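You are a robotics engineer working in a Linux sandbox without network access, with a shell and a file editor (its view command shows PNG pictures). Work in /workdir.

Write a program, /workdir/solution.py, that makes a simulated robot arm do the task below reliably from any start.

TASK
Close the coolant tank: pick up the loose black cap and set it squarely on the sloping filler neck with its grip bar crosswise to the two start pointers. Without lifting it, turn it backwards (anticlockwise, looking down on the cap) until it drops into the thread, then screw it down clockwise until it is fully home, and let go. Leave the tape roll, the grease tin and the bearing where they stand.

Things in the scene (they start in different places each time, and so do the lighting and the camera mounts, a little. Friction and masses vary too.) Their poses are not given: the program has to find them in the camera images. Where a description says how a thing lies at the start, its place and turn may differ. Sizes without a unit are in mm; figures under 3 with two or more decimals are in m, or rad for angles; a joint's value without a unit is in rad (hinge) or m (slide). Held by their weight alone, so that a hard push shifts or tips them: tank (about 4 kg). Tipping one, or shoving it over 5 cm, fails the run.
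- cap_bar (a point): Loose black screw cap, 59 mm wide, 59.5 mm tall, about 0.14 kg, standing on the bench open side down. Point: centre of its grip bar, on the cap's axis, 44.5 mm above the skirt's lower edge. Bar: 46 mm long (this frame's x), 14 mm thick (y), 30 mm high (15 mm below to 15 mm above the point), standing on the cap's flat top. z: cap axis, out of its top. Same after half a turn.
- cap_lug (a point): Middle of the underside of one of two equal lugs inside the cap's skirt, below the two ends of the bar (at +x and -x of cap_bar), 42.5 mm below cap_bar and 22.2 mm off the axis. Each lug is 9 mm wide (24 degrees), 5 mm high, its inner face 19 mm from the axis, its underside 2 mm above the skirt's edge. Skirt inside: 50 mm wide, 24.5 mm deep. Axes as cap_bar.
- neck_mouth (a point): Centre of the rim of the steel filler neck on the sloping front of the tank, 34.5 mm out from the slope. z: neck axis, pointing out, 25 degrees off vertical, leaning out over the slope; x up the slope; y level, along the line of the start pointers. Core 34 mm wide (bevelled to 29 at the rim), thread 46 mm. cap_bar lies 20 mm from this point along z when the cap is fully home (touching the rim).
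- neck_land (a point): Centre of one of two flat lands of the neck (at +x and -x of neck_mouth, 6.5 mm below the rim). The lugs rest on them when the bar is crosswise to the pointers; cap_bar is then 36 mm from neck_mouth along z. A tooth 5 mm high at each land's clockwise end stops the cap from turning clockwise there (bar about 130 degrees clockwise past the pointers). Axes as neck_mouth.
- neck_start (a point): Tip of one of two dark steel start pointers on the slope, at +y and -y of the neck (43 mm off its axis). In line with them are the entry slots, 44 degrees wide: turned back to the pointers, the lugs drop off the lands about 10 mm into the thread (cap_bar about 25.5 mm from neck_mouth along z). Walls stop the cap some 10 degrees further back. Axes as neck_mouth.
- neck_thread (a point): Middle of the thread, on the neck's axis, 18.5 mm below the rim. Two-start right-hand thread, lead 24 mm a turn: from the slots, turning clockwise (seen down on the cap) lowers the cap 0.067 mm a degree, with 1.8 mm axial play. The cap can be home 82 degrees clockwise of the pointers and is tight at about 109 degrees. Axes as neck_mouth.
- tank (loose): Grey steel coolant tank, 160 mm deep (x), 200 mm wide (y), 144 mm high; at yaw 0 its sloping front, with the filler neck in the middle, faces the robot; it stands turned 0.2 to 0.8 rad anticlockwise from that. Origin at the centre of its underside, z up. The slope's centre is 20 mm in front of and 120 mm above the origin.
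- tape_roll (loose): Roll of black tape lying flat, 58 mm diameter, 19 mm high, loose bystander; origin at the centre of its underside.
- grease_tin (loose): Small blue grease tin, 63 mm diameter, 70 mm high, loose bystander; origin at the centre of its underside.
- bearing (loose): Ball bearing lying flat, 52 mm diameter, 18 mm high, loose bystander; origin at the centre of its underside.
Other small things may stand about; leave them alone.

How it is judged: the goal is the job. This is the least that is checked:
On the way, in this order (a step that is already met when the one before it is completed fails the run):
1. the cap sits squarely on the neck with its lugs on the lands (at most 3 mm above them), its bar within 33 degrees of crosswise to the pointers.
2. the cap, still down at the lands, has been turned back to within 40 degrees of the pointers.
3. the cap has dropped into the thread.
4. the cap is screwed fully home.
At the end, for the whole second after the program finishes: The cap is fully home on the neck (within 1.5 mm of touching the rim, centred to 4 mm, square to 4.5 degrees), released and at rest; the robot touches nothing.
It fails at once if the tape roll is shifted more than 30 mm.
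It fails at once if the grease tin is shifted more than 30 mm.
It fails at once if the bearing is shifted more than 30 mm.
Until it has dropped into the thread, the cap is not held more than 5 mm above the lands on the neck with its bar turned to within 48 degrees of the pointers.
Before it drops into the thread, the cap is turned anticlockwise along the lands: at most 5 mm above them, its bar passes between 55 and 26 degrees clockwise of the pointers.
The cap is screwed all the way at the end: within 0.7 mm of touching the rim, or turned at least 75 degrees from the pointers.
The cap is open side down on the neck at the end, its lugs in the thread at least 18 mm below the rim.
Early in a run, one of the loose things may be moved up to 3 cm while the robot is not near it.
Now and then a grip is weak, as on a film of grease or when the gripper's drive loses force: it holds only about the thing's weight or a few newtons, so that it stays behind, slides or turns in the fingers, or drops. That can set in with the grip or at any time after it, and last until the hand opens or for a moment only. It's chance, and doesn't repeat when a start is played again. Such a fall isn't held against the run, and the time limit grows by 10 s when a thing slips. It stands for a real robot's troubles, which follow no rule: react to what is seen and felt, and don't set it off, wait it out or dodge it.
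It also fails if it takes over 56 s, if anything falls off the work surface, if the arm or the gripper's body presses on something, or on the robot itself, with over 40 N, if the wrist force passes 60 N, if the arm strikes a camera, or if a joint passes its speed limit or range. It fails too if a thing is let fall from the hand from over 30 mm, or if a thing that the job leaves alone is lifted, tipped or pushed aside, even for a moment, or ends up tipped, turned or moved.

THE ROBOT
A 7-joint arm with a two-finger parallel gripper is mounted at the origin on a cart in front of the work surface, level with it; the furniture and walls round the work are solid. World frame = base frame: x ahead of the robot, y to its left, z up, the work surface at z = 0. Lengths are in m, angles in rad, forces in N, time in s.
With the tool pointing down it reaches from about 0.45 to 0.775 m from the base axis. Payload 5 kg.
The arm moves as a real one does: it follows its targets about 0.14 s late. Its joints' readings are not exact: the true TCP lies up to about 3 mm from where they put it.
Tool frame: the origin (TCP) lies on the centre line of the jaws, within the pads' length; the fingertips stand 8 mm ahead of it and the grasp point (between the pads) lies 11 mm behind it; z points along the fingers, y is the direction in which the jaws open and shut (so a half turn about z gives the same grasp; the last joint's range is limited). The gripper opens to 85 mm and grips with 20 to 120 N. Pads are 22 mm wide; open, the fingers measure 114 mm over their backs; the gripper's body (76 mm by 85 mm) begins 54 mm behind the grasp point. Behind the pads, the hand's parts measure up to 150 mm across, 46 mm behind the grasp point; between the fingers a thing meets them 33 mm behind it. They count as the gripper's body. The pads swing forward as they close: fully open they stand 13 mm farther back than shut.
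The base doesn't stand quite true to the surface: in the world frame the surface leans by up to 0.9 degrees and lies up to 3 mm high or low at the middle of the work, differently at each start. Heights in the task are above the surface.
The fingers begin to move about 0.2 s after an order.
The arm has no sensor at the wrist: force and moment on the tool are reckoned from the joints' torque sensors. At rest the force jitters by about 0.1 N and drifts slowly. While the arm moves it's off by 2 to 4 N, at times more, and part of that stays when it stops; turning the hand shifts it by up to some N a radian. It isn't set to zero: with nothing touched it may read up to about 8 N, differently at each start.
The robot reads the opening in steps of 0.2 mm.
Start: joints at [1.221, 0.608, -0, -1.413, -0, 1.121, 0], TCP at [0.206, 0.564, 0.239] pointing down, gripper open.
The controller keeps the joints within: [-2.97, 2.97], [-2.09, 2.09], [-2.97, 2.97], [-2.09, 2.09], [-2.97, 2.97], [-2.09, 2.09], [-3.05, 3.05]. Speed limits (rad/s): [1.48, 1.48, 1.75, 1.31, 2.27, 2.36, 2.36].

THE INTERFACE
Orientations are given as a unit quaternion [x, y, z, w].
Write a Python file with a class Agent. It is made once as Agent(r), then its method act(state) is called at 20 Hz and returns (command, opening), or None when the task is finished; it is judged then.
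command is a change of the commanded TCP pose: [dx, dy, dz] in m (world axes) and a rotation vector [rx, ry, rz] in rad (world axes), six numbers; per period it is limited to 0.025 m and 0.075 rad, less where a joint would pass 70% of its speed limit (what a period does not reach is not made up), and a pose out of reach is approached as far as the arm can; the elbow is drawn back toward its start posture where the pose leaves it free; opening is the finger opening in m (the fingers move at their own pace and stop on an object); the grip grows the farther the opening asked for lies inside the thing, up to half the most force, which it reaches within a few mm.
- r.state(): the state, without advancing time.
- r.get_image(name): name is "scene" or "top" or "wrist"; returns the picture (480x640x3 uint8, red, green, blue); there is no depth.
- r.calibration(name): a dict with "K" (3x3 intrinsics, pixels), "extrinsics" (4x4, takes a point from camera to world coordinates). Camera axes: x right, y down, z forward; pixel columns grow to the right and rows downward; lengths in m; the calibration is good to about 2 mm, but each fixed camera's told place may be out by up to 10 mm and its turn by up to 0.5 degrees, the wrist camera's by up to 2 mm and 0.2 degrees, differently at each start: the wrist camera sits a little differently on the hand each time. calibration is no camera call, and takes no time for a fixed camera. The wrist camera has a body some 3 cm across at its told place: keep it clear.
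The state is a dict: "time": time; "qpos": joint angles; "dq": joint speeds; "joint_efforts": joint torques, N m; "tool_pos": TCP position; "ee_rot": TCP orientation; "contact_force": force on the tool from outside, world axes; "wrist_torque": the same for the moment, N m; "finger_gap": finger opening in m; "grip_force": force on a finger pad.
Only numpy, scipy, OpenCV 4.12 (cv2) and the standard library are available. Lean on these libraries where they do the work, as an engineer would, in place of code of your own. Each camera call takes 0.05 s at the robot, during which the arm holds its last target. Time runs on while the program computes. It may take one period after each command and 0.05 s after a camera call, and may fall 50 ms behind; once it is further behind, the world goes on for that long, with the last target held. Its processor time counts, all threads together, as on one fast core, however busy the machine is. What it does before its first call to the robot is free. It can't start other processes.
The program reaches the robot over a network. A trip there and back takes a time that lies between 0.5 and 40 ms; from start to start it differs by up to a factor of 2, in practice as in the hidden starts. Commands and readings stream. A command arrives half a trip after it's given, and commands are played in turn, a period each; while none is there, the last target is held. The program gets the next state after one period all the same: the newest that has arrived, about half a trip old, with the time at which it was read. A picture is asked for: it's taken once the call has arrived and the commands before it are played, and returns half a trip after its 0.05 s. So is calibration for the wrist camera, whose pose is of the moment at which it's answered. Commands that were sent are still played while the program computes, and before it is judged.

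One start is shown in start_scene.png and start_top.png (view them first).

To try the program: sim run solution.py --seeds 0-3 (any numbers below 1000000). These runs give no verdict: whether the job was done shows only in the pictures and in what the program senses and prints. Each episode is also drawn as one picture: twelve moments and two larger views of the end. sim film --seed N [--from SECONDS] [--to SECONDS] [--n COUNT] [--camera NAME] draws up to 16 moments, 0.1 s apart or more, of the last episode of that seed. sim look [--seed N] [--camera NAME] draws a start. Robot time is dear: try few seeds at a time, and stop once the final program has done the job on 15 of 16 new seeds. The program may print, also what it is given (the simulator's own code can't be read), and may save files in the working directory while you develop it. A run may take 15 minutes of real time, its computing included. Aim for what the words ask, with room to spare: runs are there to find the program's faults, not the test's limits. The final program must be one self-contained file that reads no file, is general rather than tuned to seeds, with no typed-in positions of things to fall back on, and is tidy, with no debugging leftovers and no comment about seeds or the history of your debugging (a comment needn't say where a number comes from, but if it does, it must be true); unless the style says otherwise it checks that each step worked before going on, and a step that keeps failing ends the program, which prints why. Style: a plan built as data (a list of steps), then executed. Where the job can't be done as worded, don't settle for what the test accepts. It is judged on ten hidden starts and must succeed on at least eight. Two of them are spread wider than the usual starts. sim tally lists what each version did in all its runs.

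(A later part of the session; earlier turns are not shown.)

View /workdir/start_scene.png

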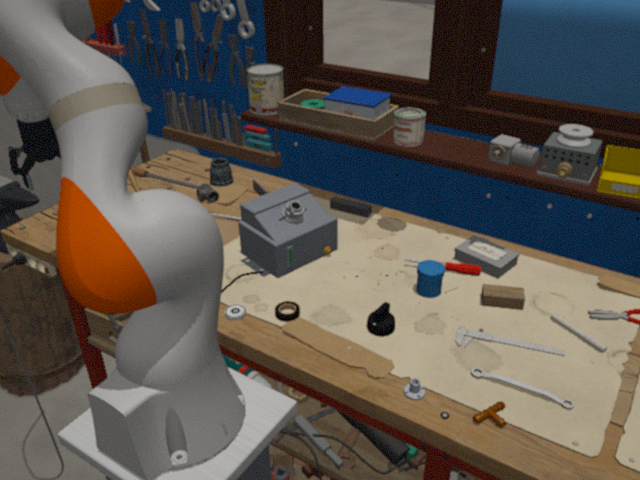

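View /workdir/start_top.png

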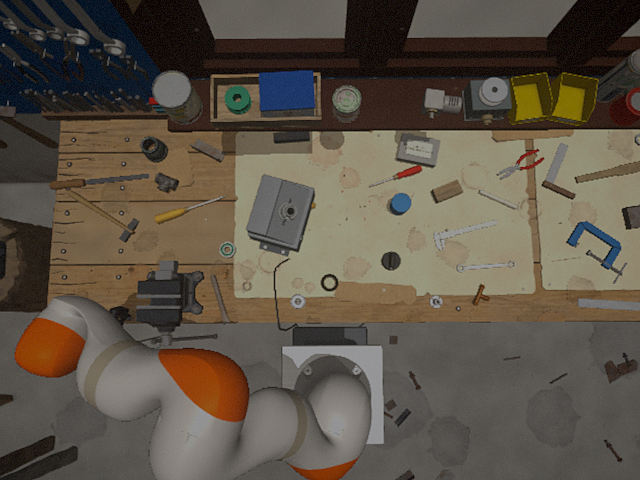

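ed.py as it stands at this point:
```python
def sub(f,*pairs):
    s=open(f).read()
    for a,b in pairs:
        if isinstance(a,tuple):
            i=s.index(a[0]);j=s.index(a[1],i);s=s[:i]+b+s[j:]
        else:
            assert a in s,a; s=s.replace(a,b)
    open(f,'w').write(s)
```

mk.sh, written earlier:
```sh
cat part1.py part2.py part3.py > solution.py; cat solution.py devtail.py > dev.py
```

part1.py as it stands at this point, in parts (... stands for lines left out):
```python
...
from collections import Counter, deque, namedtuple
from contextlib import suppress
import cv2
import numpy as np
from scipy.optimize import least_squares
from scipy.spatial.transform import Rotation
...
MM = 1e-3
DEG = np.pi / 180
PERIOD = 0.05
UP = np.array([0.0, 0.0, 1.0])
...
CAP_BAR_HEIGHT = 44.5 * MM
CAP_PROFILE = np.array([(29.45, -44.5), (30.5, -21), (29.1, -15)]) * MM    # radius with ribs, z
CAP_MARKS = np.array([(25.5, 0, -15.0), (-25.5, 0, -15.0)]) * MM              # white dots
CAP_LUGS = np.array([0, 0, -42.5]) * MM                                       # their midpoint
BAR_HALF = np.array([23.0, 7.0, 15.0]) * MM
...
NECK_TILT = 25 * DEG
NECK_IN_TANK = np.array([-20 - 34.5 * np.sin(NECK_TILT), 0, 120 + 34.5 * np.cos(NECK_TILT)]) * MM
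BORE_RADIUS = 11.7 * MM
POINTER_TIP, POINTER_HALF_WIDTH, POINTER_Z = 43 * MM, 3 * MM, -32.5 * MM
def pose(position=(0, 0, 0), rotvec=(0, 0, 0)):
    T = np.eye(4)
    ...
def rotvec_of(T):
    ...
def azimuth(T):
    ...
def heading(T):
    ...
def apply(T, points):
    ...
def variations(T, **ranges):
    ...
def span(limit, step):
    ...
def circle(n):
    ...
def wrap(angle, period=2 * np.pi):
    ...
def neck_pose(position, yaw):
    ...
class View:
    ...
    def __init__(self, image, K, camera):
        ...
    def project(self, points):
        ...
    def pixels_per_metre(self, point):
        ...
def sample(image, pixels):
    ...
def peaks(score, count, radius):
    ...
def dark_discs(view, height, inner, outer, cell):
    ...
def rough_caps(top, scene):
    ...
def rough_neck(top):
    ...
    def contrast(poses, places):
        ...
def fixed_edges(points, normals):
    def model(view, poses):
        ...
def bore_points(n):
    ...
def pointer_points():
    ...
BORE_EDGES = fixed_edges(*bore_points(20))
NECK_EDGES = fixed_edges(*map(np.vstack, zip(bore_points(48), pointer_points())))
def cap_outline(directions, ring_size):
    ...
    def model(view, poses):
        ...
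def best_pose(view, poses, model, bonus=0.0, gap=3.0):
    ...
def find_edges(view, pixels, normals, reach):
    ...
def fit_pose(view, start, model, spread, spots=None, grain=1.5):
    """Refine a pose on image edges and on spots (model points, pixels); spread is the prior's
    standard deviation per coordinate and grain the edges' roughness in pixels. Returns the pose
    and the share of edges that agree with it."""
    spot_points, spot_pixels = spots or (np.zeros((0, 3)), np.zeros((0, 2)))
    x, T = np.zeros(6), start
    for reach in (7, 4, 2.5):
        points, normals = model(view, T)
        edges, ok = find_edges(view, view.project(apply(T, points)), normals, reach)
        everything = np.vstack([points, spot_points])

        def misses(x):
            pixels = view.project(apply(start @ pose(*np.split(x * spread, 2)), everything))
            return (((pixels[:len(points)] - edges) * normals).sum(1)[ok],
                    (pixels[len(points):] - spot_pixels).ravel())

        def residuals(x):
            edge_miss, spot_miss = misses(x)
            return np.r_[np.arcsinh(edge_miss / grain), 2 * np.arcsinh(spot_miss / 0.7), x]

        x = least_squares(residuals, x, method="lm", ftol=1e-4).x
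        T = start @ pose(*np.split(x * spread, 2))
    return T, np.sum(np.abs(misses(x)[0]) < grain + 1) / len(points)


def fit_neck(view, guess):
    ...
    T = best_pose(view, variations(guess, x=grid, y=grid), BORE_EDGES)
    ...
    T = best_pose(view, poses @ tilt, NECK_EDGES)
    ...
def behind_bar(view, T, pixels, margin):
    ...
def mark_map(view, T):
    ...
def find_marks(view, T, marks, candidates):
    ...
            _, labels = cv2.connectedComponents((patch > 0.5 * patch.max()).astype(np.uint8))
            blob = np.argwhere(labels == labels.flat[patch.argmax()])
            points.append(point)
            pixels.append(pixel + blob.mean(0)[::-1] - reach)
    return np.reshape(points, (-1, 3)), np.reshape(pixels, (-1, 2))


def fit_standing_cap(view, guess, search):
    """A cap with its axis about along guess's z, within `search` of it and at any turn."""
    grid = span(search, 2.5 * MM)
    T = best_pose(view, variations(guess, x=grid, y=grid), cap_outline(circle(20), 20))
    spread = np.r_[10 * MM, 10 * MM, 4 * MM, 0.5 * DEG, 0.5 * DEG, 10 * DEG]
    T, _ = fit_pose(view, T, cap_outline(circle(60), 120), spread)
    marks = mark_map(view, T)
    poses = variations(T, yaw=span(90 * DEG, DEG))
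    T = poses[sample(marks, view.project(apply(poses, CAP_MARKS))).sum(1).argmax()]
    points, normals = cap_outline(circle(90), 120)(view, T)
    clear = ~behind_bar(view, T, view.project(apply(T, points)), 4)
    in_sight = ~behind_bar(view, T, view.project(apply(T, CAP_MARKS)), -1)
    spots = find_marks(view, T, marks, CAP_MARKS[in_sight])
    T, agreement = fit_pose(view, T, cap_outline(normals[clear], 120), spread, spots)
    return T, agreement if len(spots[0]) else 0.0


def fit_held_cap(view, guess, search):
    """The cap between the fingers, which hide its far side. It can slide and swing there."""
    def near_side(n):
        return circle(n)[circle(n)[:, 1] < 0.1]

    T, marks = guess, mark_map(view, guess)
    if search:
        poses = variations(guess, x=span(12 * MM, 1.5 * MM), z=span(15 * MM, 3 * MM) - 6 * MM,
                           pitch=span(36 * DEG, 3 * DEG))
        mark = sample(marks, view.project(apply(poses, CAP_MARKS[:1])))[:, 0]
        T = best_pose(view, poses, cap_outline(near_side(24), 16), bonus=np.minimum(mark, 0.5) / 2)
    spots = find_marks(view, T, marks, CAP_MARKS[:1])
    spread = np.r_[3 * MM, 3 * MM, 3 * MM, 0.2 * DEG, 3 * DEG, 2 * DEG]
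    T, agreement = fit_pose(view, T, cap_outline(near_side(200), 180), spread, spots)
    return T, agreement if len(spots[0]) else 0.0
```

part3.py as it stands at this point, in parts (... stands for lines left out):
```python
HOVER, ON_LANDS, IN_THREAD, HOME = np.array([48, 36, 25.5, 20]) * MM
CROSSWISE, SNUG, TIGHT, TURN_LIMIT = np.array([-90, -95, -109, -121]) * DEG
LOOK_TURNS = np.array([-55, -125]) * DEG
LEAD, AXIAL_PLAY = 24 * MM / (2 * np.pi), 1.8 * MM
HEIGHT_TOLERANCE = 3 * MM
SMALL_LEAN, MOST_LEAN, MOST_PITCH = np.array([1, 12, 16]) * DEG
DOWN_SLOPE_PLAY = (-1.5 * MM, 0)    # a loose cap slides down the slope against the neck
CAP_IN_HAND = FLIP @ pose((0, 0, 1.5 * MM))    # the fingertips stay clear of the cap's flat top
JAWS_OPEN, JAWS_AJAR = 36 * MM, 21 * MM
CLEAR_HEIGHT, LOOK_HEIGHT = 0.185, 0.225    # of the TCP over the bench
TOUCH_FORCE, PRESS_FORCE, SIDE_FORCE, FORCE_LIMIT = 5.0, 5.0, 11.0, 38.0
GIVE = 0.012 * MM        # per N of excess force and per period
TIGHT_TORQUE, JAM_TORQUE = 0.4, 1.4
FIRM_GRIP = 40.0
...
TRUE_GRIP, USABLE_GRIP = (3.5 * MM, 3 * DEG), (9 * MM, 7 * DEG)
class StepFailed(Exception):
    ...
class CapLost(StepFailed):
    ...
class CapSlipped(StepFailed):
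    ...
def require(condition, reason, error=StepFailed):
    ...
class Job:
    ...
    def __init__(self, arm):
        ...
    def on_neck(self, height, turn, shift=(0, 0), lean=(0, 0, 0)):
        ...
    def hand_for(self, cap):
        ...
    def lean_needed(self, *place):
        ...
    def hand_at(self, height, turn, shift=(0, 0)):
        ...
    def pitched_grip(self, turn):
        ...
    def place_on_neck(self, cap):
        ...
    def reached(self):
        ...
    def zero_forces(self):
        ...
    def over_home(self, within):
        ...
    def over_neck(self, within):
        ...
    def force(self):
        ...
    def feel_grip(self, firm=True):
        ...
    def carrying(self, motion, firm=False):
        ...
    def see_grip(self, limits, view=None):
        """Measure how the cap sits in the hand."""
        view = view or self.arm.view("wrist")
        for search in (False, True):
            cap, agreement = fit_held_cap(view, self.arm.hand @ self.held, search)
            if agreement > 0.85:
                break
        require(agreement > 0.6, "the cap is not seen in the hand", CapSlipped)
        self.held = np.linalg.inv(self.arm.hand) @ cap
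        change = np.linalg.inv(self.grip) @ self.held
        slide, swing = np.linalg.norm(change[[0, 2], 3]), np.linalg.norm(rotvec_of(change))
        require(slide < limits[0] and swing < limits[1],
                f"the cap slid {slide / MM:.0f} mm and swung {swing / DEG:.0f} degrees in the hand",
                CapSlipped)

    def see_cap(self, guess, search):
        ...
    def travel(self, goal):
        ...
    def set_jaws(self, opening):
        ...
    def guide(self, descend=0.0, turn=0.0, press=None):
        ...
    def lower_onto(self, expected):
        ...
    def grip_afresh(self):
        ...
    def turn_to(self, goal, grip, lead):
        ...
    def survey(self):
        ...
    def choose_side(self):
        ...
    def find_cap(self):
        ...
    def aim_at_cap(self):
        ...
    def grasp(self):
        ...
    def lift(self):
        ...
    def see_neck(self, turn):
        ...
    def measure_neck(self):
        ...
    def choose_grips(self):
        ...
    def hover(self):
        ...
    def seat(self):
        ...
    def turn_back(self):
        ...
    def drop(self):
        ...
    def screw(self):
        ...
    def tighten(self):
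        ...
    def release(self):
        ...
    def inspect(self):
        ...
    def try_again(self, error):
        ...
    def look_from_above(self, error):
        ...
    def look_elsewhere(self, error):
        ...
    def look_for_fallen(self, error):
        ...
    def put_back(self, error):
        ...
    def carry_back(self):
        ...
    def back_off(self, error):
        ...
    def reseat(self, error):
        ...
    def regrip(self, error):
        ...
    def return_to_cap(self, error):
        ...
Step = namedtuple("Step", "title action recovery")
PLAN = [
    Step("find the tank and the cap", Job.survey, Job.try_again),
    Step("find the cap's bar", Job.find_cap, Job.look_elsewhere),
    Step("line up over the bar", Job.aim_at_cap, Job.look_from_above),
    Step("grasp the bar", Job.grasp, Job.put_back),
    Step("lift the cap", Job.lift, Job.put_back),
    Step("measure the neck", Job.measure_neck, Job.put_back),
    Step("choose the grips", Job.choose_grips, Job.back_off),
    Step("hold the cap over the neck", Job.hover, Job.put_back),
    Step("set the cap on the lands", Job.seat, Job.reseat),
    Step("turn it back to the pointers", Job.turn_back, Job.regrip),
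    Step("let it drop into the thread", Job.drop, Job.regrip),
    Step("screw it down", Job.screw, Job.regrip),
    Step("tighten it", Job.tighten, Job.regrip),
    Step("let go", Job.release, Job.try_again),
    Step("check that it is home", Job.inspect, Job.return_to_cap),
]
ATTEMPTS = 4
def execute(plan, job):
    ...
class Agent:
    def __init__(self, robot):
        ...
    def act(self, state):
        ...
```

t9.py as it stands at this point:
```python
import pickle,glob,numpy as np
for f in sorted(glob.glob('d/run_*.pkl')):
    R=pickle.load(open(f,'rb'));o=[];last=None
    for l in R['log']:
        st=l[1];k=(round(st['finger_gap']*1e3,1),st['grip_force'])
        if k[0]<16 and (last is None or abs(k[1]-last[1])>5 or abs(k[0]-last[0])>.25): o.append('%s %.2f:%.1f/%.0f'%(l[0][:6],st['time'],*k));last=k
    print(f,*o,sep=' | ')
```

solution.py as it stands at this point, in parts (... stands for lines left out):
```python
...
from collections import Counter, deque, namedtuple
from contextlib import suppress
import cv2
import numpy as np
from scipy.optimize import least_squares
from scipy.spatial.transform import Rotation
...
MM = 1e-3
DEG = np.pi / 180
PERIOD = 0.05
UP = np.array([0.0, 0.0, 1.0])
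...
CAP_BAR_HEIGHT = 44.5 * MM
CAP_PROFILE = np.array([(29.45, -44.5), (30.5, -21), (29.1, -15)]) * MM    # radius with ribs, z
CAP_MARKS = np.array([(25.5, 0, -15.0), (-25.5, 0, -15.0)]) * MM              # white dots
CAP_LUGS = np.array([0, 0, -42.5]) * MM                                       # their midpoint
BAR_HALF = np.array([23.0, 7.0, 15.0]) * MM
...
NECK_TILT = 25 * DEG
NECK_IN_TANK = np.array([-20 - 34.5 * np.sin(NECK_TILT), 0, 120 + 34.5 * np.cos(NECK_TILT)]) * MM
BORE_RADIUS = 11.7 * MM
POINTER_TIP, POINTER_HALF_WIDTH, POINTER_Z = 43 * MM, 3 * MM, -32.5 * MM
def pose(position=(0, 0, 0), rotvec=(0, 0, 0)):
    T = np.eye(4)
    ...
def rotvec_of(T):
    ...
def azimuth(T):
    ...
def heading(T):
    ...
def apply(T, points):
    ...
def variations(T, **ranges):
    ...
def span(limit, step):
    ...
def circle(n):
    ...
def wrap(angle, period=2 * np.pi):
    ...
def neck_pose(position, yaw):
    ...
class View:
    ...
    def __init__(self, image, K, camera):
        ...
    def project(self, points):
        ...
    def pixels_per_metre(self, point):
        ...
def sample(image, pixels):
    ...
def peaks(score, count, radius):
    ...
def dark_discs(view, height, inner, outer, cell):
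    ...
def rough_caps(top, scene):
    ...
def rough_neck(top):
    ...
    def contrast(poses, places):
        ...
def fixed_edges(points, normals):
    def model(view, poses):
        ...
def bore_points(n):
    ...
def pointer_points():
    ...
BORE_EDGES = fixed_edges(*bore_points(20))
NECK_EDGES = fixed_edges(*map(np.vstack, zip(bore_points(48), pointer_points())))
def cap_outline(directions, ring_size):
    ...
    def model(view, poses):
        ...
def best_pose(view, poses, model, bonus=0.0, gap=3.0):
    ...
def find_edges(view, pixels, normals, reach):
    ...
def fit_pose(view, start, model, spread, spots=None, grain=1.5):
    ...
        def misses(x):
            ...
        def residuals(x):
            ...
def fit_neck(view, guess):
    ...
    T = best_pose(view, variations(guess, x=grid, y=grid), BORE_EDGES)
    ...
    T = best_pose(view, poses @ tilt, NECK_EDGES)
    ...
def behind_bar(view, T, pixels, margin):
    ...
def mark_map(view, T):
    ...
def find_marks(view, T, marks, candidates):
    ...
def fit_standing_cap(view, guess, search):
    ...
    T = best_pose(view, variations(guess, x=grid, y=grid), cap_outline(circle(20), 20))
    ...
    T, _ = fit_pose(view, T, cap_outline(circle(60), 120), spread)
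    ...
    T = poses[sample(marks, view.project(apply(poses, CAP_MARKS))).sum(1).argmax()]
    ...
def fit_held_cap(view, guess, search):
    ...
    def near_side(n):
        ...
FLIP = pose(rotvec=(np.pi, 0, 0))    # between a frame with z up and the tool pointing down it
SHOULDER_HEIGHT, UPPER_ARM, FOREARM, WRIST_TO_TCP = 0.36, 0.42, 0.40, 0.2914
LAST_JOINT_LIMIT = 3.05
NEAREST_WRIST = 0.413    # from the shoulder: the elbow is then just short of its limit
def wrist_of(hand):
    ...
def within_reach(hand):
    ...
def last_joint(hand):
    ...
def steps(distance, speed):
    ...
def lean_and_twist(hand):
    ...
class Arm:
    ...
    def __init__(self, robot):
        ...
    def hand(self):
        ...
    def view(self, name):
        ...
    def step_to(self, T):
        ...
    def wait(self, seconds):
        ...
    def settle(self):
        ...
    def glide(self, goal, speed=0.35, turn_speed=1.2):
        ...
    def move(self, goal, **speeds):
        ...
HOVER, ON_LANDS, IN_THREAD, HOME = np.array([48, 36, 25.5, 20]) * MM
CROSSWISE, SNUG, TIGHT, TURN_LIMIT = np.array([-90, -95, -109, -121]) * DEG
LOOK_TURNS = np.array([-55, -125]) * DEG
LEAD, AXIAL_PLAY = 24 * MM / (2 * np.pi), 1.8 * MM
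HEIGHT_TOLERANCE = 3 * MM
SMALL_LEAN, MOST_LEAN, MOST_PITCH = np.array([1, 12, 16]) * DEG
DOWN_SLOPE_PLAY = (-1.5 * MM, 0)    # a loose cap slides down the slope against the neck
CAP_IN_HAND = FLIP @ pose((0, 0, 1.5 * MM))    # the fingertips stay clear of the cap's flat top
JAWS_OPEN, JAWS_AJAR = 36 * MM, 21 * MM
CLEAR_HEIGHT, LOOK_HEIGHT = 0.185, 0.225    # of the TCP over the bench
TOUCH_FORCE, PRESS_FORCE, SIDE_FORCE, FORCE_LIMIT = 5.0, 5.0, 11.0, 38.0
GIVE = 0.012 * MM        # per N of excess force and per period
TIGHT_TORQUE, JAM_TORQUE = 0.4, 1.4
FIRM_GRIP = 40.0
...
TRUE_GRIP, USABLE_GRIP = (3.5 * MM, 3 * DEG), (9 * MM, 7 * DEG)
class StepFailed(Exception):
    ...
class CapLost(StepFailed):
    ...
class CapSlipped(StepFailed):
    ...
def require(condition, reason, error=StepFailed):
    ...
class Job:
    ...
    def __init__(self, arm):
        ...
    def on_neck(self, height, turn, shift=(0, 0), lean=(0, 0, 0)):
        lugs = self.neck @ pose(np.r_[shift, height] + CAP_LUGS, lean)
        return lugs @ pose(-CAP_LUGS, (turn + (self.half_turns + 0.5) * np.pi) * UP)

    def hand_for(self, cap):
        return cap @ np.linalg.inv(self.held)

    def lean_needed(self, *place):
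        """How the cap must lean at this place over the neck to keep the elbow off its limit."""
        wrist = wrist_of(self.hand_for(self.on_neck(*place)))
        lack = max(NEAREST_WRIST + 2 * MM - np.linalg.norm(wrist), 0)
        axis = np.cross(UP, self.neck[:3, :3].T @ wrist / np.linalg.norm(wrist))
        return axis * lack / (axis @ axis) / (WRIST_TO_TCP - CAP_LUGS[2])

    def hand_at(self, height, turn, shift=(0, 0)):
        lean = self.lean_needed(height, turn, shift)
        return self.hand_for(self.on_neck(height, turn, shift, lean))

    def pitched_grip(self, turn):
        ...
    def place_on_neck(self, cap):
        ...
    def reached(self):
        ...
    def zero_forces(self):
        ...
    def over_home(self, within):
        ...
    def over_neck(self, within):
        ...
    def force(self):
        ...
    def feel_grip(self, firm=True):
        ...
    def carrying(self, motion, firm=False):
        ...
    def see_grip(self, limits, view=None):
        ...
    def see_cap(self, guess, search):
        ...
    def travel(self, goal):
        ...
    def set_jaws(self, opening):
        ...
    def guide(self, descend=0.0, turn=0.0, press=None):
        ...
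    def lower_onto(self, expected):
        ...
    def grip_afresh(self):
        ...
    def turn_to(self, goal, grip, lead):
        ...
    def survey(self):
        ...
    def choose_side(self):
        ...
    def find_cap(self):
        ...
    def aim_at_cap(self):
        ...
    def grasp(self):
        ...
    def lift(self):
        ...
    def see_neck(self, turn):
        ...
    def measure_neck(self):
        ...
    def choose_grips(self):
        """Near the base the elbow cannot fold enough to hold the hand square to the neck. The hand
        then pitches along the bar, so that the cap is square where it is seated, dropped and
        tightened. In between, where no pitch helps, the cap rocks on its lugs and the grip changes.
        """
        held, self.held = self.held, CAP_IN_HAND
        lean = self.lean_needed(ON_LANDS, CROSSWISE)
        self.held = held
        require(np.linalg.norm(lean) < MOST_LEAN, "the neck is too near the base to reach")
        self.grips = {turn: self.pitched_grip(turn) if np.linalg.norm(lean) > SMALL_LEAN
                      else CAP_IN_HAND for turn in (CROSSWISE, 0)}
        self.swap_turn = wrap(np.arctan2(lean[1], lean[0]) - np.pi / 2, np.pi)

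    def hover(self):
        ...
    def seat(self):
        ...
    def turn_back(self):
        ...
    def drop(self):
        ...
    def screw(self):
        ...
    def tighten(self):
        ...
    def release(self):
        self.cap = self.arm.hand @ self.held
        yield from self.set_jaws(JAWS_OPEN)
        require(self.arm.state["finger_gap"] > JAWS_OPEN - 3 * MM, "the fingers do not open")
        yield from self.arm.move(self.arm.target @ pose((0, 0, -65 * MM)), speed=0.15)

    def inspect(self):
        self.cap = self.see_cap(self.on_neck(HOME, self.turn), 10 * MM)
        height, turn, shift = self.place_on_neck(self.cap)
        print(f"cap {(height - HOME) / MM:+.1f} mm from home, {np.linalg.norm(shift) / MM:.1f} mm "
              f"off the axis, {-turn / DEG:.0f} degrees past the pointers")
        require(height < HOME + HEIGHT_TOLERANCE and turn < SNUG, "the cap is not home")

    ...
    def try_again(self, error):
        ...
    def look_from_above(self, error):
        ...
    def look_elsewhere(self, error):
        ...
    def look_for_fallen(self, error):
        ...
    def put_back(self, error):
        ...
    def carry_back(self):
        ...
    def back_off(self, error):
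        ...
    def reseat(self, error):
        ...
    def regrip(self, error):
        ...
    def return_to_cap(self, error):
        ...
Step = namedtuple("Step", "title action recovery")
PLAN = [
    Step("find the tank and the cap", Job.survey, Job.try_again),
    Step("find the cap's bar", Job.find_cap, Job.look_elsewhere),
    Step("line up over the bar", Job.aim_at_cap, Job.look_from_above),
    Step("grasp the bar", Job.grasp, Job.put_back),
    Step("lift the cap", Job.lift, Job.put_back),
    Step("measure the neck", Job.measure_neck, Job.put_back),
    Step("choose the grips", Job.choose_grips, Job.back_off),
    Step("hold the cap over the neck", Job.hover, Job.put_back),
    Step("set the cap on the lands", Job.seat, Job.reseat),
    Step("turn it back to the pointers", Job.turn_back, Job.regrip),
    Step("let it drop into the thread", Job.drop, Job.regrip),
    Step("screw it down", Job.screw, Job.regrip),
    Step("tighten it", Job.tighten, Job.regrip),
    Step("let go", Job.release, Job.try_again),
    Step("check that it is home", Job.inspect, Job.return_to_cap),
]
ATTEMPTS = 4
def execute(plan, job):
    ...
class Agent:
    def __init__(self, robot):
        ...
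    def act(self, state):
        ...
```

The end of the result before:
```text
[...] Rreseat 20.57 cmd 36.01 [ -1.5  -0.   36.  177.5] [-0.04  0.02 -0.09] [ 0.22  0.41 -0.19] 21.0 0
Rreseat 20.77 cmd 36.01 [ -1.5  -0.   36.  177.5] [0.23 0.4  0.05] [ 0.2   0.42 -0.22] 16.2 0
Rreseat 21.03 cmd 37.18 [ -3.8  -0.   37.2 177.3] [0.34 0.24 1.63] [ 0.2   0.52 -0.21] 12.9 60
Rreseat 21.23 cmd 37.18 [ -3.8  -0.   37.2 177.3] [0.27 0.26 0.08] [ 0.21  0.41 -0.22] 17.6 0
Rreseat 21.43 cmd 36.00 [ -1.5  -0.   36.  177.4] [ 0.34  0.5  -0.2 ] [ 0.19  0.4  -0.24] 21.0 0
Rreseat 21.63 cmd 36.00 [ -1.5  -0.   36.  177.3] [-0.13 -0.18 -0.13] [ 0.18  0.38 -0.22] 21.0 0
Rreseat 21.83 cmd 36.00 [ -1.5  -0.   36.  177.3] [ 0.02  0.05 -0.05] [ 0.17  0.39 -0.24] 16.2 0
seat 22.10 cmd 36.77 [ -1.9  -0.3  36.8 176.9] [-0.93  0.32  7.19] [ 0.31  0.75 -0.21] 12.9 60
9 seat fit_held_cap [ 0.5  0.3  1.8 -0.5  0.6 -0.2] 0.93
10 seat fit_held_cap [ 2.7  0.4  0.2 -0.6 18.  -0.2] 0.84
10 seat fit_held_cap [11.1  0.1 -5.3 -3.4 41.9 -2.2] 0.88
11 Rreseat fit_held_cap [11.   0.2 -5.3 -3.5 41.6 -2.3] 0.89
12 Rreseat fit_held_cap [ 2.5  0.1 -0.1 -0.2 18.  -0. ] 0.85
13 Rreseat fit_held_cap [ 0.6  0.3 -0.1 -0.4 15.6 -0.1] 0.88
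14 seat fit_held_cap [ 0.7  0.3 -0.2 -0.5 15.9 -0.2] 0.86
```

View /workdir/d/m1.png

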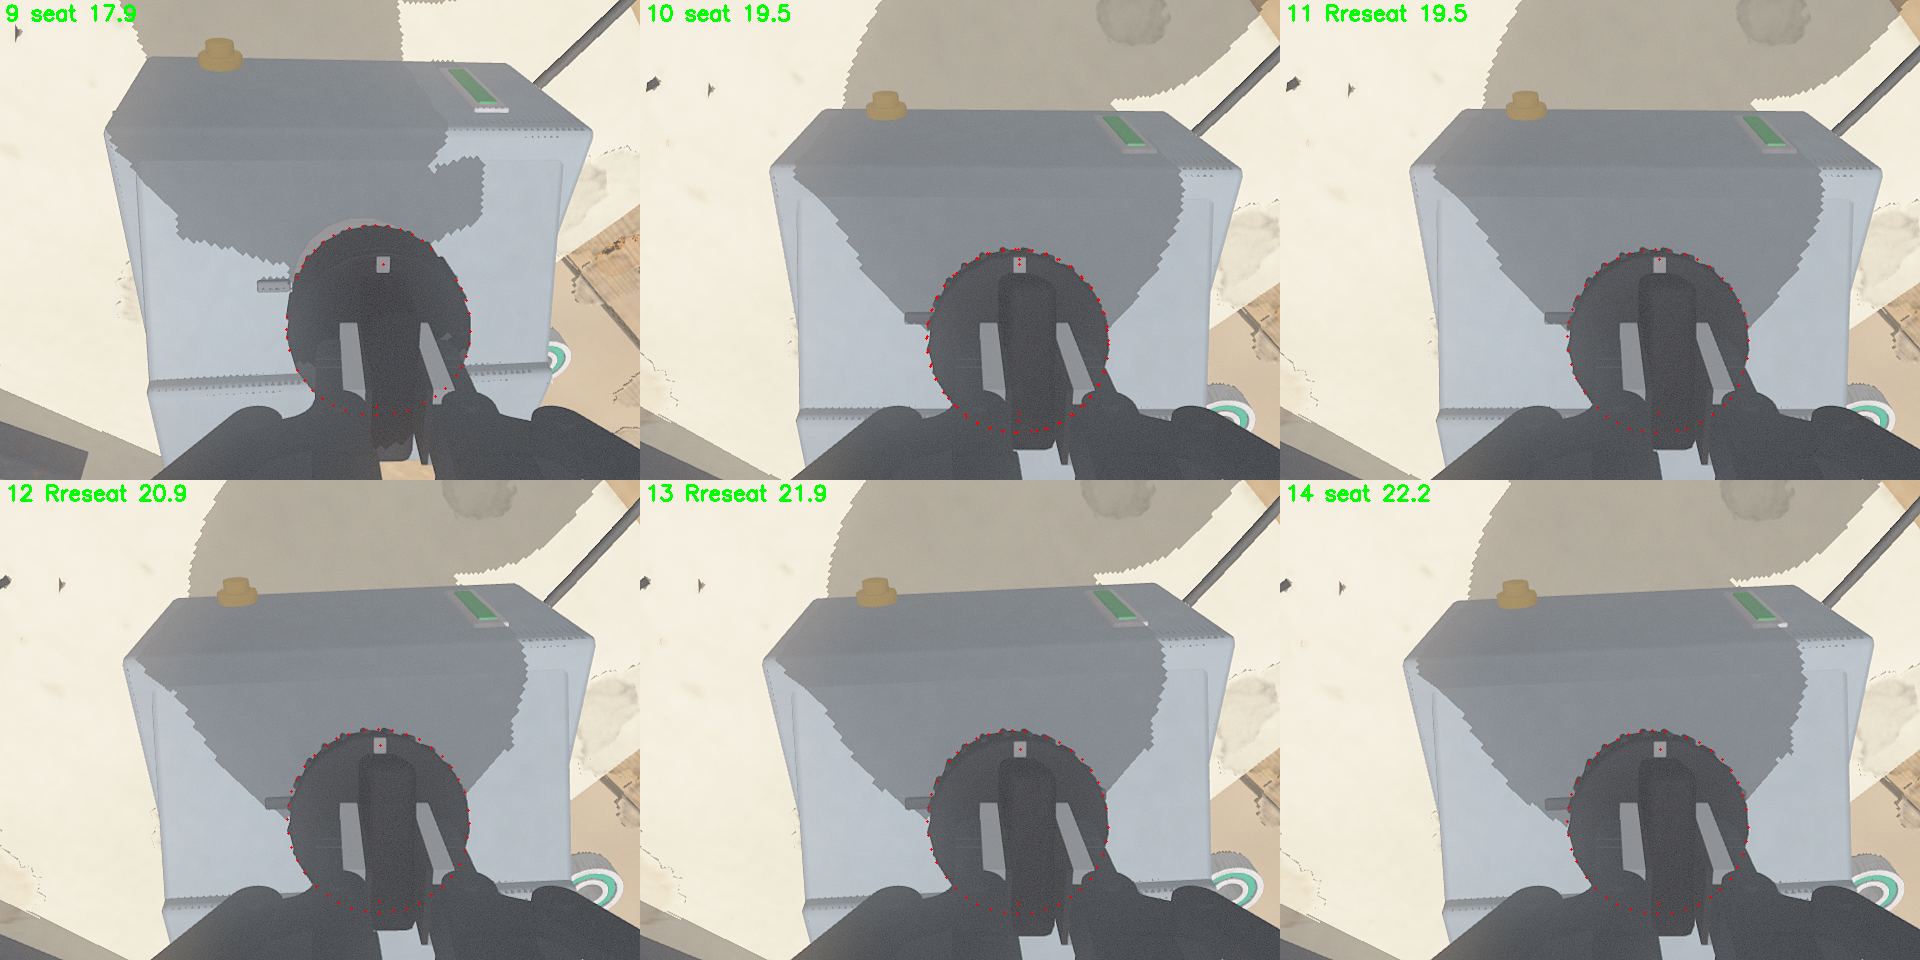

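```bash
cd /workdir; python3 - <<'E'
from ed import sub
sub('part1.py',
("    return T, np.sum(np.abs(misses(x)[0]) < grain + 1) / len(points)\n","    edge_miss, spot_miss = misses(x)\n    if spots and not (len(spot_miss) and np.abs(spot_miss).max() < 4):\n        return T, 0.0\n    return T, np.sum(np.abs(edge_miss) < grain + 1) / len(points)\n"),
("and the share of edges that agree with it.","and the share of edges that agree with it, which is zero if the spots do not."),
("    T, agreement = fit_pose(view, T, cap_outline(normals[clear], 120), spread, spots)\n    return T, agreement if len(spots[0]) else 0.0\n","    return fit_pose(view, T, cap_outline(normals[clear], 120), spread, spots)\n"),
("    T, agreement = fit_pose(view, T, cap_outline(near_side(200), 180), spread, spots)\n    return T, agreement if len(spots[0]) else 0.0\n","    return fit_pose(view, T, cap_outline(near_side(200), 180), spread, spots)\n"),
("def fit_held_cap(view, guess, search):","def fit_held_cap(view, guess, search, swing):"),
("0.2 * DEG, 3 * DEG, 2 * DEG]","0.2 * DEG, swing, 2 * DEG]"),
('It can slide and swing there."""','It can slide and swing there:\n    search looks for it widely, and swing is how far the fit may readily pitch it."""'))
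sub('part3.py',
(("        for search in (False, True):","        require(agreement > 0.6, \"the cap is not seen in the hand"),'''        guess = self.arm.hand @ self.held
        # A pitched grip is taken on a cap standing square, and shows its pitch poorly.
        doubt = 3 * DEG if self.grip is CAP_IN_HAND else 0.5 * DEG
        cap, agreement = fit_held_cap(view, guess, False, doubt)
        if agreement < 0.85:
            other, its_agreement = fit_held_cap(view, guess, True, doubt)
            if its_agreement > agreement + 0.08:
                cap, agreement = other, its_agreement
'''))
E
sh mk.sh; cat > t12.py <<'E'
import pickle,glob
from solution import *
np.set_printoptions(precision=1,suppress=True,linewidth=190)
inv=np.linalg.inv
def eul(T): return np.r_[T[:3,3]*1e3,Rotation.from_matrix(T[:3,:3]).as_euler('ZYX',degrees=True)[:2]]
for f in glob.glob('d/run_*.pkl'):
    R=pickle.load(open(f,'rb'));print(f)
    for n,i,a,T,q in R['fits']:
        s=R['shots'][i];v=View(*s[1:4]);H=inv(s[4]@FLIP)
        if n=='fit_held_cap' and abs(eul(H@a[0])[4])>4:
            T2,q2=fit_held_cap(v,a[0],a[1],.5*DEG);print(' ',i,s[0],a[1],eul(H@a[0])[4].round(1),eul(H@T),round(q,2),'->',eul(H@T2),round(q2,2))
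        if n=='fit_standing_cap': print('  standing',round(q,2),round(fit_standing_cap(v,*a)[1],2))
E
python3 t12.py
```

```text
d/run_48735.pkl
  standing 1.0 1.0
  standing 0.96 0.96
  9 seat False 10.0 [ 0.2  0.3 -0.2 -0.3 10.5] 0.91 -> [ 0.2  0.3 -0.2 -0.2 10.3] 0.91
  10 seat False 10.5 [ 0.3  0.3 -0.1 -0.3 10.6] 0.92 -> [ 0.3  0.3 -0.1 -0.3 10.6] 0.91
  11 turn_back False -11.0 [ -0.7   0.2  -0.1  -0.3 -11.4] 0.97 -> [ -0.6   0.2   0.   -0.3 -11.3] 0.97
  12 drop False -11.4 [ -1.    0.1   1.3  -0.1 -10.9] 0.97 -> [ -1.1   0.    1.2  -0.1 -11. ] 0.97
  13 screw False 10.0 [ 1.4  0.3 -0.1 -1.  11.2] 0.96 -> [ 1.2  0.2 -0.3 -1.  10.8] 0.96
  14 screw False 11.2 [ 1.8  0.4  0.3 -1.1 11.6] 0.93 -> [ 1.5  0.3 -0.2 -0.9 11.4] 0.95
  standing 1.0 1.0
d/run_72816.pkl
  standing 1.0 1.0
  standing 0.99 0.99
  standing 0.96 0.96
d/run_13043.pkl
  standing 1.0 1.0
  standing 0.91 0.91
  standing 0.99 0.99
  10 seat False 15.0 [ 2.7  0.4  0.2 -0.6 18. ] 0.84 -> [ 1.4  0.2 -0.2 -0.  16. ] 0.94
  10 seat True 15.0 [11.1  0.1 -5.3 -3.4 41.9] 0.88 -> [11.1  0.1 -5.3 -3.4 41.9] 0.0
  11 Rreseat False 41.9 [11.   0.2 -5.3 -3.5 41.6] 0.89 -> [11.1  0.1 -5.5 -3.5 41.9] 0.0
  12 Rreseat False 15.0 [ 2.5  0.1 -0.1 -0.2 18. ] 0.85 -> [ 1.3 -0.  -0.2  0.3 16. ] 0.93
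  13 Rreseat False 15.0 [ 0.6  0.3 -0.1 -0.4 15.6] 0.88 -> [ 0.5  0.2 -0.1 -0.4 15.4] 0.9
  14 seat False 15.6 [ 0.7  0.3 -0.2 -0.5 15.9] 0.86 -> [ 0.6  0.2 -0.3 -0.4 15.8] 0.88
  15 turn_back False -16.0 [ -2.    0.1  -1.2  -0.4 -17.3] 0.96 -> [ -1.7   0.2  -0.6  -0.4 -16.9] 0.95
  16 drop False -17.3 [ -2.1   0.   -1.3  -0.4 -17.3] 0.96 -> [ -2.1   0.1  -1.4  -0.4 -17.3] 0.96
  17 screw False 15.0 [ 1.3  0.3 -1.4 -1.  16.5] 0.88 -> [ 1.   0.3 -1.6 -0.9 15.8] 0.91
  18 screw False 16.5 [ 1.1  0.2 -1.9 -0.8 16.5] 0.93 -> [ 1.1  0.2 -1.9 -0.8 16.5] 0.93
  standing 0.99 0.99
d/run_26123.pkl
  standing 1.0 1.0
  standing 0.98 0.98
  9 seat False 9.0 [ 1.2  0.4  0.8 -0.8 10. ] 0.9 -> [ 1.1  0.4  0.7 -0.7  9.7] 0.91
  10 seat False 10.0 [ 1.1  0.4  0.5 -0.6 10.1] 0.93 -> [ 1.1  0.4  0.6 -0.6 10.1] 0.92
  11 turn_back False -7.0 [-0.3  0.3  0.6 -0.2 -6.6] 0.98 -> [-0.4  0.3  0.5 -0.2 -6.7] 0.98
  12 drop False -6.6 [-0.4  0.2  0.6 -0.1 -6.5] 0.98 -> [-0.4  0.2  0.6 -0.2 -6.5] 0.98
  13 screw False 9.0 [ 1.5  0.3 -0.4 -0.8 10.3] 0.96 -> [ 1.3  0.2 -0.6 -0.7  9.9] 0.96
  14 screw False 10.3 [ 1.5  0.3 -0.6 -1.3 10.3] 0.95 -> [ 1.5  0.3 -0.6 -1.3 10.3] 0.95
  standing 0.99 0.99
```

```bash
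cd /workdir; python3 - <<'E'
from ed import sub
sub('part1.py',("    if spots and not (len(spot_miss) and np.abs(spot_miss).max() < 4):","    if spots and not any(np.linalg.norm(spot_miss.reshape(-1, 2), axis=1) < 4):"),("zero if the spots do not.","zero if no spot does."))
sub('part3.py',
("def lean_needed(self, *place):","def lean_needed(self, grip, *place):"),
("wrist_of(self.hand_for(self.on_neck(*place)))","wrist_of(self.on_neck(*place) @ np.linalg.inv(grip))"),
("self.lean_needed(height, turn, shift)","self.lean_needed(self.held, height, turn, shift)"),
("""        held, self.held = self.held, CAP_IN_HAND
        lean = self.lean_needed(ON_LANDS, CROSSWISE)
        self.held = held
""","        lean = self.lean_needed(CAP_IN_HAND, ON_LANDS, CROSSWISE)\n"),
("        self.cap = self.arm.hand @ self.held\n        yield from self.set_jaws(JAWS_OPEN)\n        require","        self.cap = self.on_neck(HOME, self.turn)\n        yield from self.set_jaws(JAWS_OPEN)\n        require"),
("self.see_cap(self.on_neck(HOME, self.turn), 10 * MM)","self.see_cap(self.cap, 10 * MM)"),
)
E
sh mk.sh; awk 'length>100{print FILENAME": "FNR}' solution.py; md5sum solution.py; sim run solution.py --seeds 500-507 | grep -v "printed\|drawn"
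```

```text
02e209be979e2cc21cc1958d2d0bce57  solution.py
seed 500: ran (27.93 s, 0.07 s of it while the program computed)
  peaks (forces smoothed over 0.04 s; joint_speed as a share of its limit): {'wrist_N': 9.31, 'joint_speed': 0.45}
    cap -0.2 mm from home, 0.3 mm off the axis, 120 degrees past the pointers
    the tank is closed
seed 501: ran (27.3 s, 0.07 s of it while the program computed)
  peaks (forces smoothed over 0.04 s; joint_speed as a share of its limit): {'wrist_N': 9.65, 'joint_speed': 0.47}
    cap -0.2 mm from home, 0.4 mm off the axis, 114 degrees past the pointers
    the tank is closed
seed 502: ran (28.15 s, 0.12 s of it while the program computed)
  peaks (forces smoothed over 0.04 s; joint_speed as a share of its limit): {'wrist_N': 9.54, 'joint_speed': 0.5}
    cap -0.5 mm from home, 0.2 mm off the axis, 118 degrees past the pointers
    the tank is closed
seed 503: ran (28.78 s, 0.07 s of it while the program computed)
  peaks (forces smoothed over 0.04 s; joint_speed as a share of its limit): {'wrist_N': 8.71, 'joint_speed': 0.48}
    cap -0.2 mm from home, 0.3 mm off the axis, 118 degrees past the pointers
    the tank is closed
seed 504: ran (27.22 s, 0.07 s of it while the program computed)
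  peaks (forces smoothed over 0.04 s; joint_speed as a share of its limit): {'wrist_N': 9.18, 'joint_speed': 0.52}
    cap -0.1 mm from home, 0.4 mm off the axis, 110 degrees past the pointers
    the tank is closed
seed 505: ran (27.41 s, 0.07 s of it while the program computed)
  peaks (forces smoothed over 0.04 s; joint_speed as a share of its limit): {'wrist_N': 8.59, 'joint_speed': 0.47}
    cap -0.7 mm from home, 0.3 mm off the axis, 115 degrees past the pointers
    the tank is closed
seed 506: ran (33.43 s, 0.11 s of it while the program computed)
  peaks (forces smoothed over 0.04 s; joint_speed as a share of its limit): {'wrist_N': 10.49, 'joint_speed': 0.44}
    7.5 s: failed to lift the cap: the grip is weak
    cap -0.3 mm from home, 0.4 mm off the axis, 114 degrees past the pointers
    the tank is closed
seed 507: ran (27.47 s, 0.07 s of it while the program computed)
  peaks (forces smoothed over 0.04 s; joint_speed as a share of its limit): {'wrist_N': 10.5, 'joint_speed': 0.5}
    cap -0.8 mm from home, 0.4 mm off the axis, 113 degrees past the pointers
    the tank is closed
8 run
```

```bash
cd /workdir; sim run solution.py --seeds 508-515 | grep -v "printed"; python3 - <<'E'
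import cv2,glob,numpy as np,viz
I=[]
for s in range(500,516):
    im=cv2.imread(sorted(glob.glob('pics/film_*_%d.png'%s))[-1])[675:]
    I.append(cv2.resize(np.hstack([im[:,130:560],im[90:340,780:1100].repeat(2,0).repeat(2,1)[25:475,:]]),None,fx=.45,fy=.45,interpolation=cv2.INTER_AREA))
viz.sheet(I,'d/m1.png',4)
E
```

View /workdir/d/m1.png

```text
seed 508: ran (32.3 s, 0.07 s of it while the program computed)
  peaks (forces smoothed over 0.04 s; joint_speed as a share of its limit): {'wrist_N': 8.51, 'joint_speed': 0.45}
    7.1 s: failed to lift the cap: the grip is weak
    cap -0.1 mm from home, 0.3 mm off the axis, 118 degrees past the pointers
    the tank is closed
seed 509: ran (28.2 s, 0.07 s of it while the program computed)
  peaks (forces smoothed over 0.04 s; joint_speed as a share of its limit): {'wrist_N': 10.93, 'joint_speed': 0.5}
    cap +0.4 mm from home, 1.2 mm off the axis, 112 degrees past the pointers
    the tank is closed
seed 510: ran (29.23 s, 0.07 s of it while the program computed)
  peaks (forces smoothed over 0.04 s; joint_speed as a share of its limit): {'wrist_N': 10.65, 'joint_speed': 0.51}
    cap +0.0 mm from home, 0.7 mm off the axis, 118 degrees past the pointers
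    the tank is closed
seed 511: ran (28.01 s, 0.07 s of it while the program computed)
  peaks (forces smoothed over 0.04 s; joint_speed as a share of its limit): {'wrist_N': 10.16, 'joint_speed': 0.5}
    cap -0.2 mm from home, 0.6 mm off the axis, 119 degrees past the pointers
    the tank is closed
seed 512: ran (37.84 s, 0.06 s of it while the program computed)
  peaks (forces smoothed over 0.04 s; joint_speed as a share of its limit): {'wrist_N': 19.25, 'joint_speed': 0.53}
    cap -1.8 mm from home, 0.7 mm off the axis, 119 degrees past the pointers
    the tank is closed
seed 513: ran (29.78 s, 0.07 s of it while the program computed)
  peaks (forces smoothed over 0.04 s; joint_speed as a share of its limit): {'wrist_N': 10.47, 'joint_speed': 0.48}
    cap -1.2 mm from home, 0.1 mm off the axis, 120 degrees past the pointers
    the tank is closed
seed 514: ran (27.56 s, 0.13 s of it while the program computed)
  peaks (forces smoothed over 0.04 s; joint_speed as a share of its limit): {'wrist_N': 8.71, 'joint_speed': 0.47}
    cap -0.4 mm from home, 0.2 mm off the axis, 120 degrees past the pointers
    the tank is closed
seed 515: ran (29.98 s, 0.07 s of it while the program computed)
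  peaks (forces smoothed over 0.04 s; joint_speed as a share of its limit): {'wrist_N': 11.73, 'joint_speed': 0.49}
    20.2 s: failed to let it drop into the thread: the cap slid 4 mm and swung 1 degrees in the hand
    21.7 s: failed to screw it down: the grip is weak
    cap -0.2 mm from home, 1.7 mm off the axis, 116 degrees past the pointers
    the tank is closed
seed 508 drawn, picture: /workdir/pics/film_73_508.png
seed 509 drawn, picture: /workdir/pics/film_73_509.png
seed 510 drawn, picture: /workdir/pics/film_73_510.png
seed 511 drawn, picture: /workdir/pics/film_73_511.png
seed 512 drawn, picture: /workdir/pics/film_73_512.png
seed 513 drawn, picture: /workdir/pics/film_73_513.png
seed 514 drawn, picture: /workdir/pics/film_73_514.png
seed 515 drawn, picture: /workdir/pics/film_73_515.png
8 run
```

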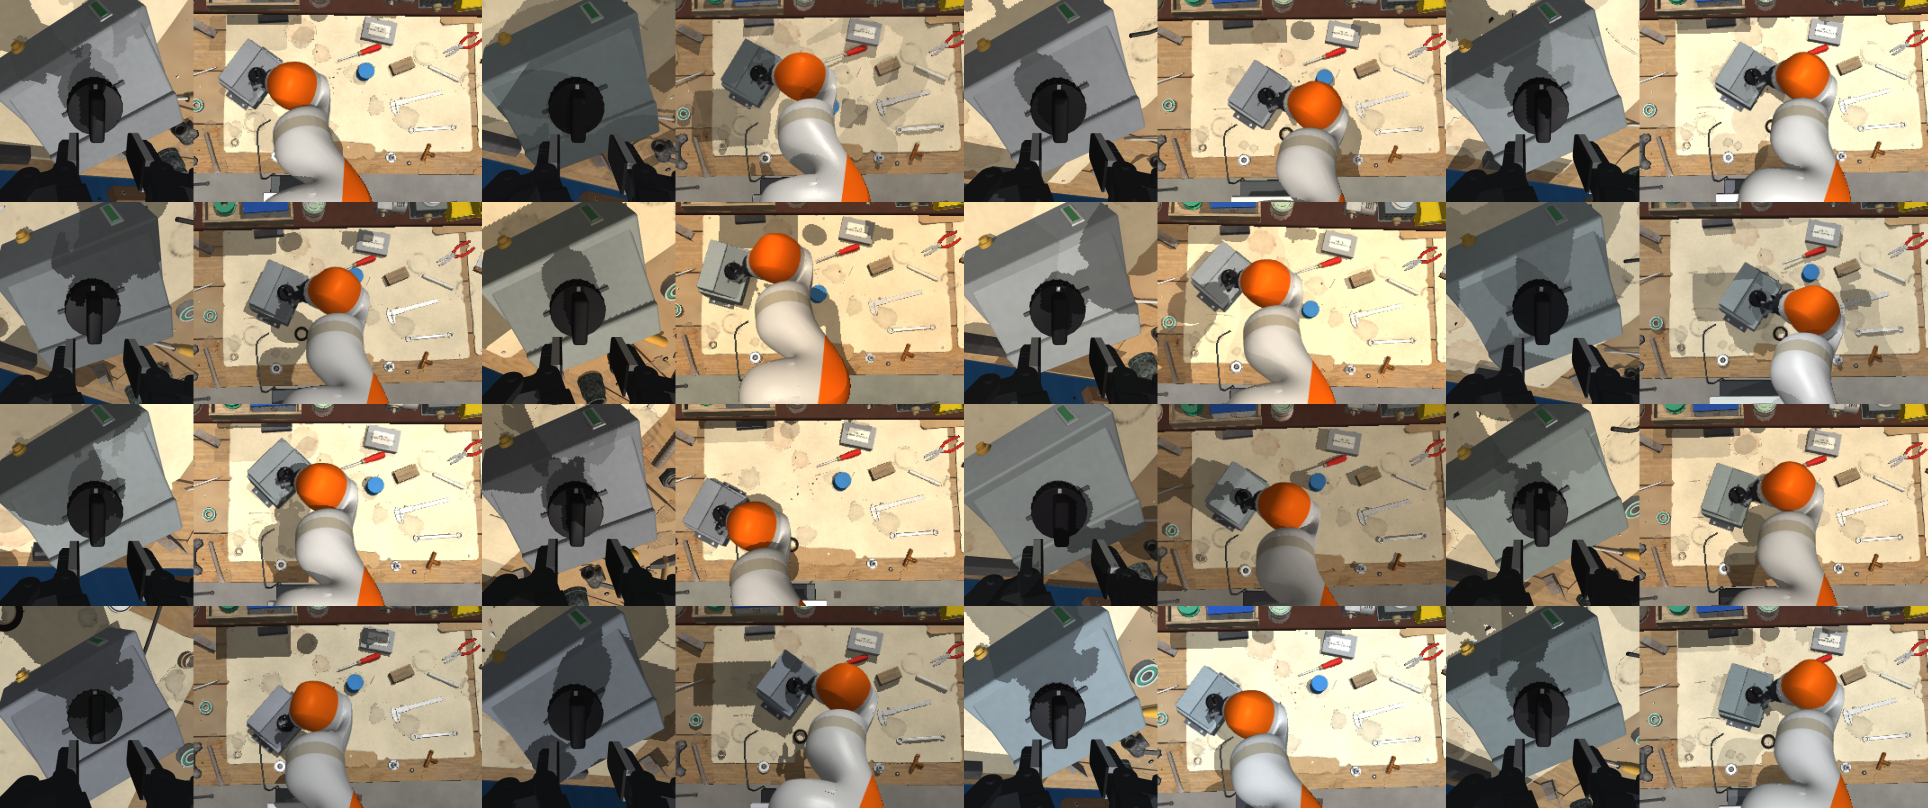

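```bash
cd /workdir; python3 - <<'E'
import ast,re
s=open('solution.py').read();t=ast.parse(s)
n={x.name for x in ast.walk(t) if isinstance(x,(ast.FunctionDef,ast.ClassDef))}|{x.id for x in ast.walk(t) if isinstance(x,ast.Name) and x.id.isupper()}
print('used once:',[k for k in n if len(re.findall(r'\b%s\b'%k,s))<2],len(s.splitlines()));print(re.findall(r'seed|open\(|pickle',s))
E
md5sum solution.py; sim tally | tail -45; mkdir -p devfiles; mv part?.py dev*.py t*.py g.py exp.py probe.py reg.py show.py viz.py ed.py mk.sh d looks devfiles/; ls
```

```text
used once: ['act', 'Agent'] 986
[]
02e209be979e2cc21cc1958d2d0bce57  solution.py
versions 1-10: 19 runs
version 11, dev.py: 10 runs, on seeds 19-28; peak wrist force 13 N, highest fall 0 mm, largest shift of a thing to be left alone 0 mm
version 12, dev2.py: 1 runs, on seeds 29; peak wrist force 9 N, highest fall 0 mm, largest shift of a thing to be left alone 0 mm
version 13, dev2.py: 1 runs, on seeds 30; peak wrist force 12 N, highest fall 0 mm, largest shift of a thing to be left alone 0 mm
version 14, dev2.py: 1 runs, on seeds 31; peak wrist force 8 N, highest fall 147 mm, largest shift of a thing to be left alone 0 mm
version 15, dev2.py: 1 runs, on seeds 32; peak wrist force 11 N, highest fall 0 mm, largest shift of a thing to be left alone 0 mm
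version 16, solution.py: 8 runs, on seeds 100-107; peak wrist force 11 N, highest fall 0 mm, largest shift of a thing to be left alone 0 mm
version 17, dev.py: 3 runs, on seeds 101-102,107; peak wrist force 10 N, highest fall 0 mm, largest shift of a thing to be left alone 0 mm
version 18, solution.py: 8 runs, on seeds 200-207; peak wrist force 14 N, highest fall 0 mm, largest shift of a thing to be left alone 0 mm
version 19, dev.py: 1 runs, on seeds 203; peak wrist force 11 N, highest fall 0 mm, largest shift of a thing to be left alone 0 mm
version 20, dev.py: 3 runs, on seeds 203,312,376; peak wrist force 18 N, highest fall 0 mm, largest shift of a thing to be left alone 0 mm
version 21, dev2.py: 1 runs, on seeds 346; peak wrist force 20 N, highest fall 0 mm, largest shift of a thing to be left alone 0 mm
version 22, solution.py as it stands: 16 runs, on seeds 500-515; peak wrist force 19 N, highest fall 0 mm, largest shift of a thing to be left alone 0 mm
devfiles
pics
solution.py
start_scene.png
start_top.png
```

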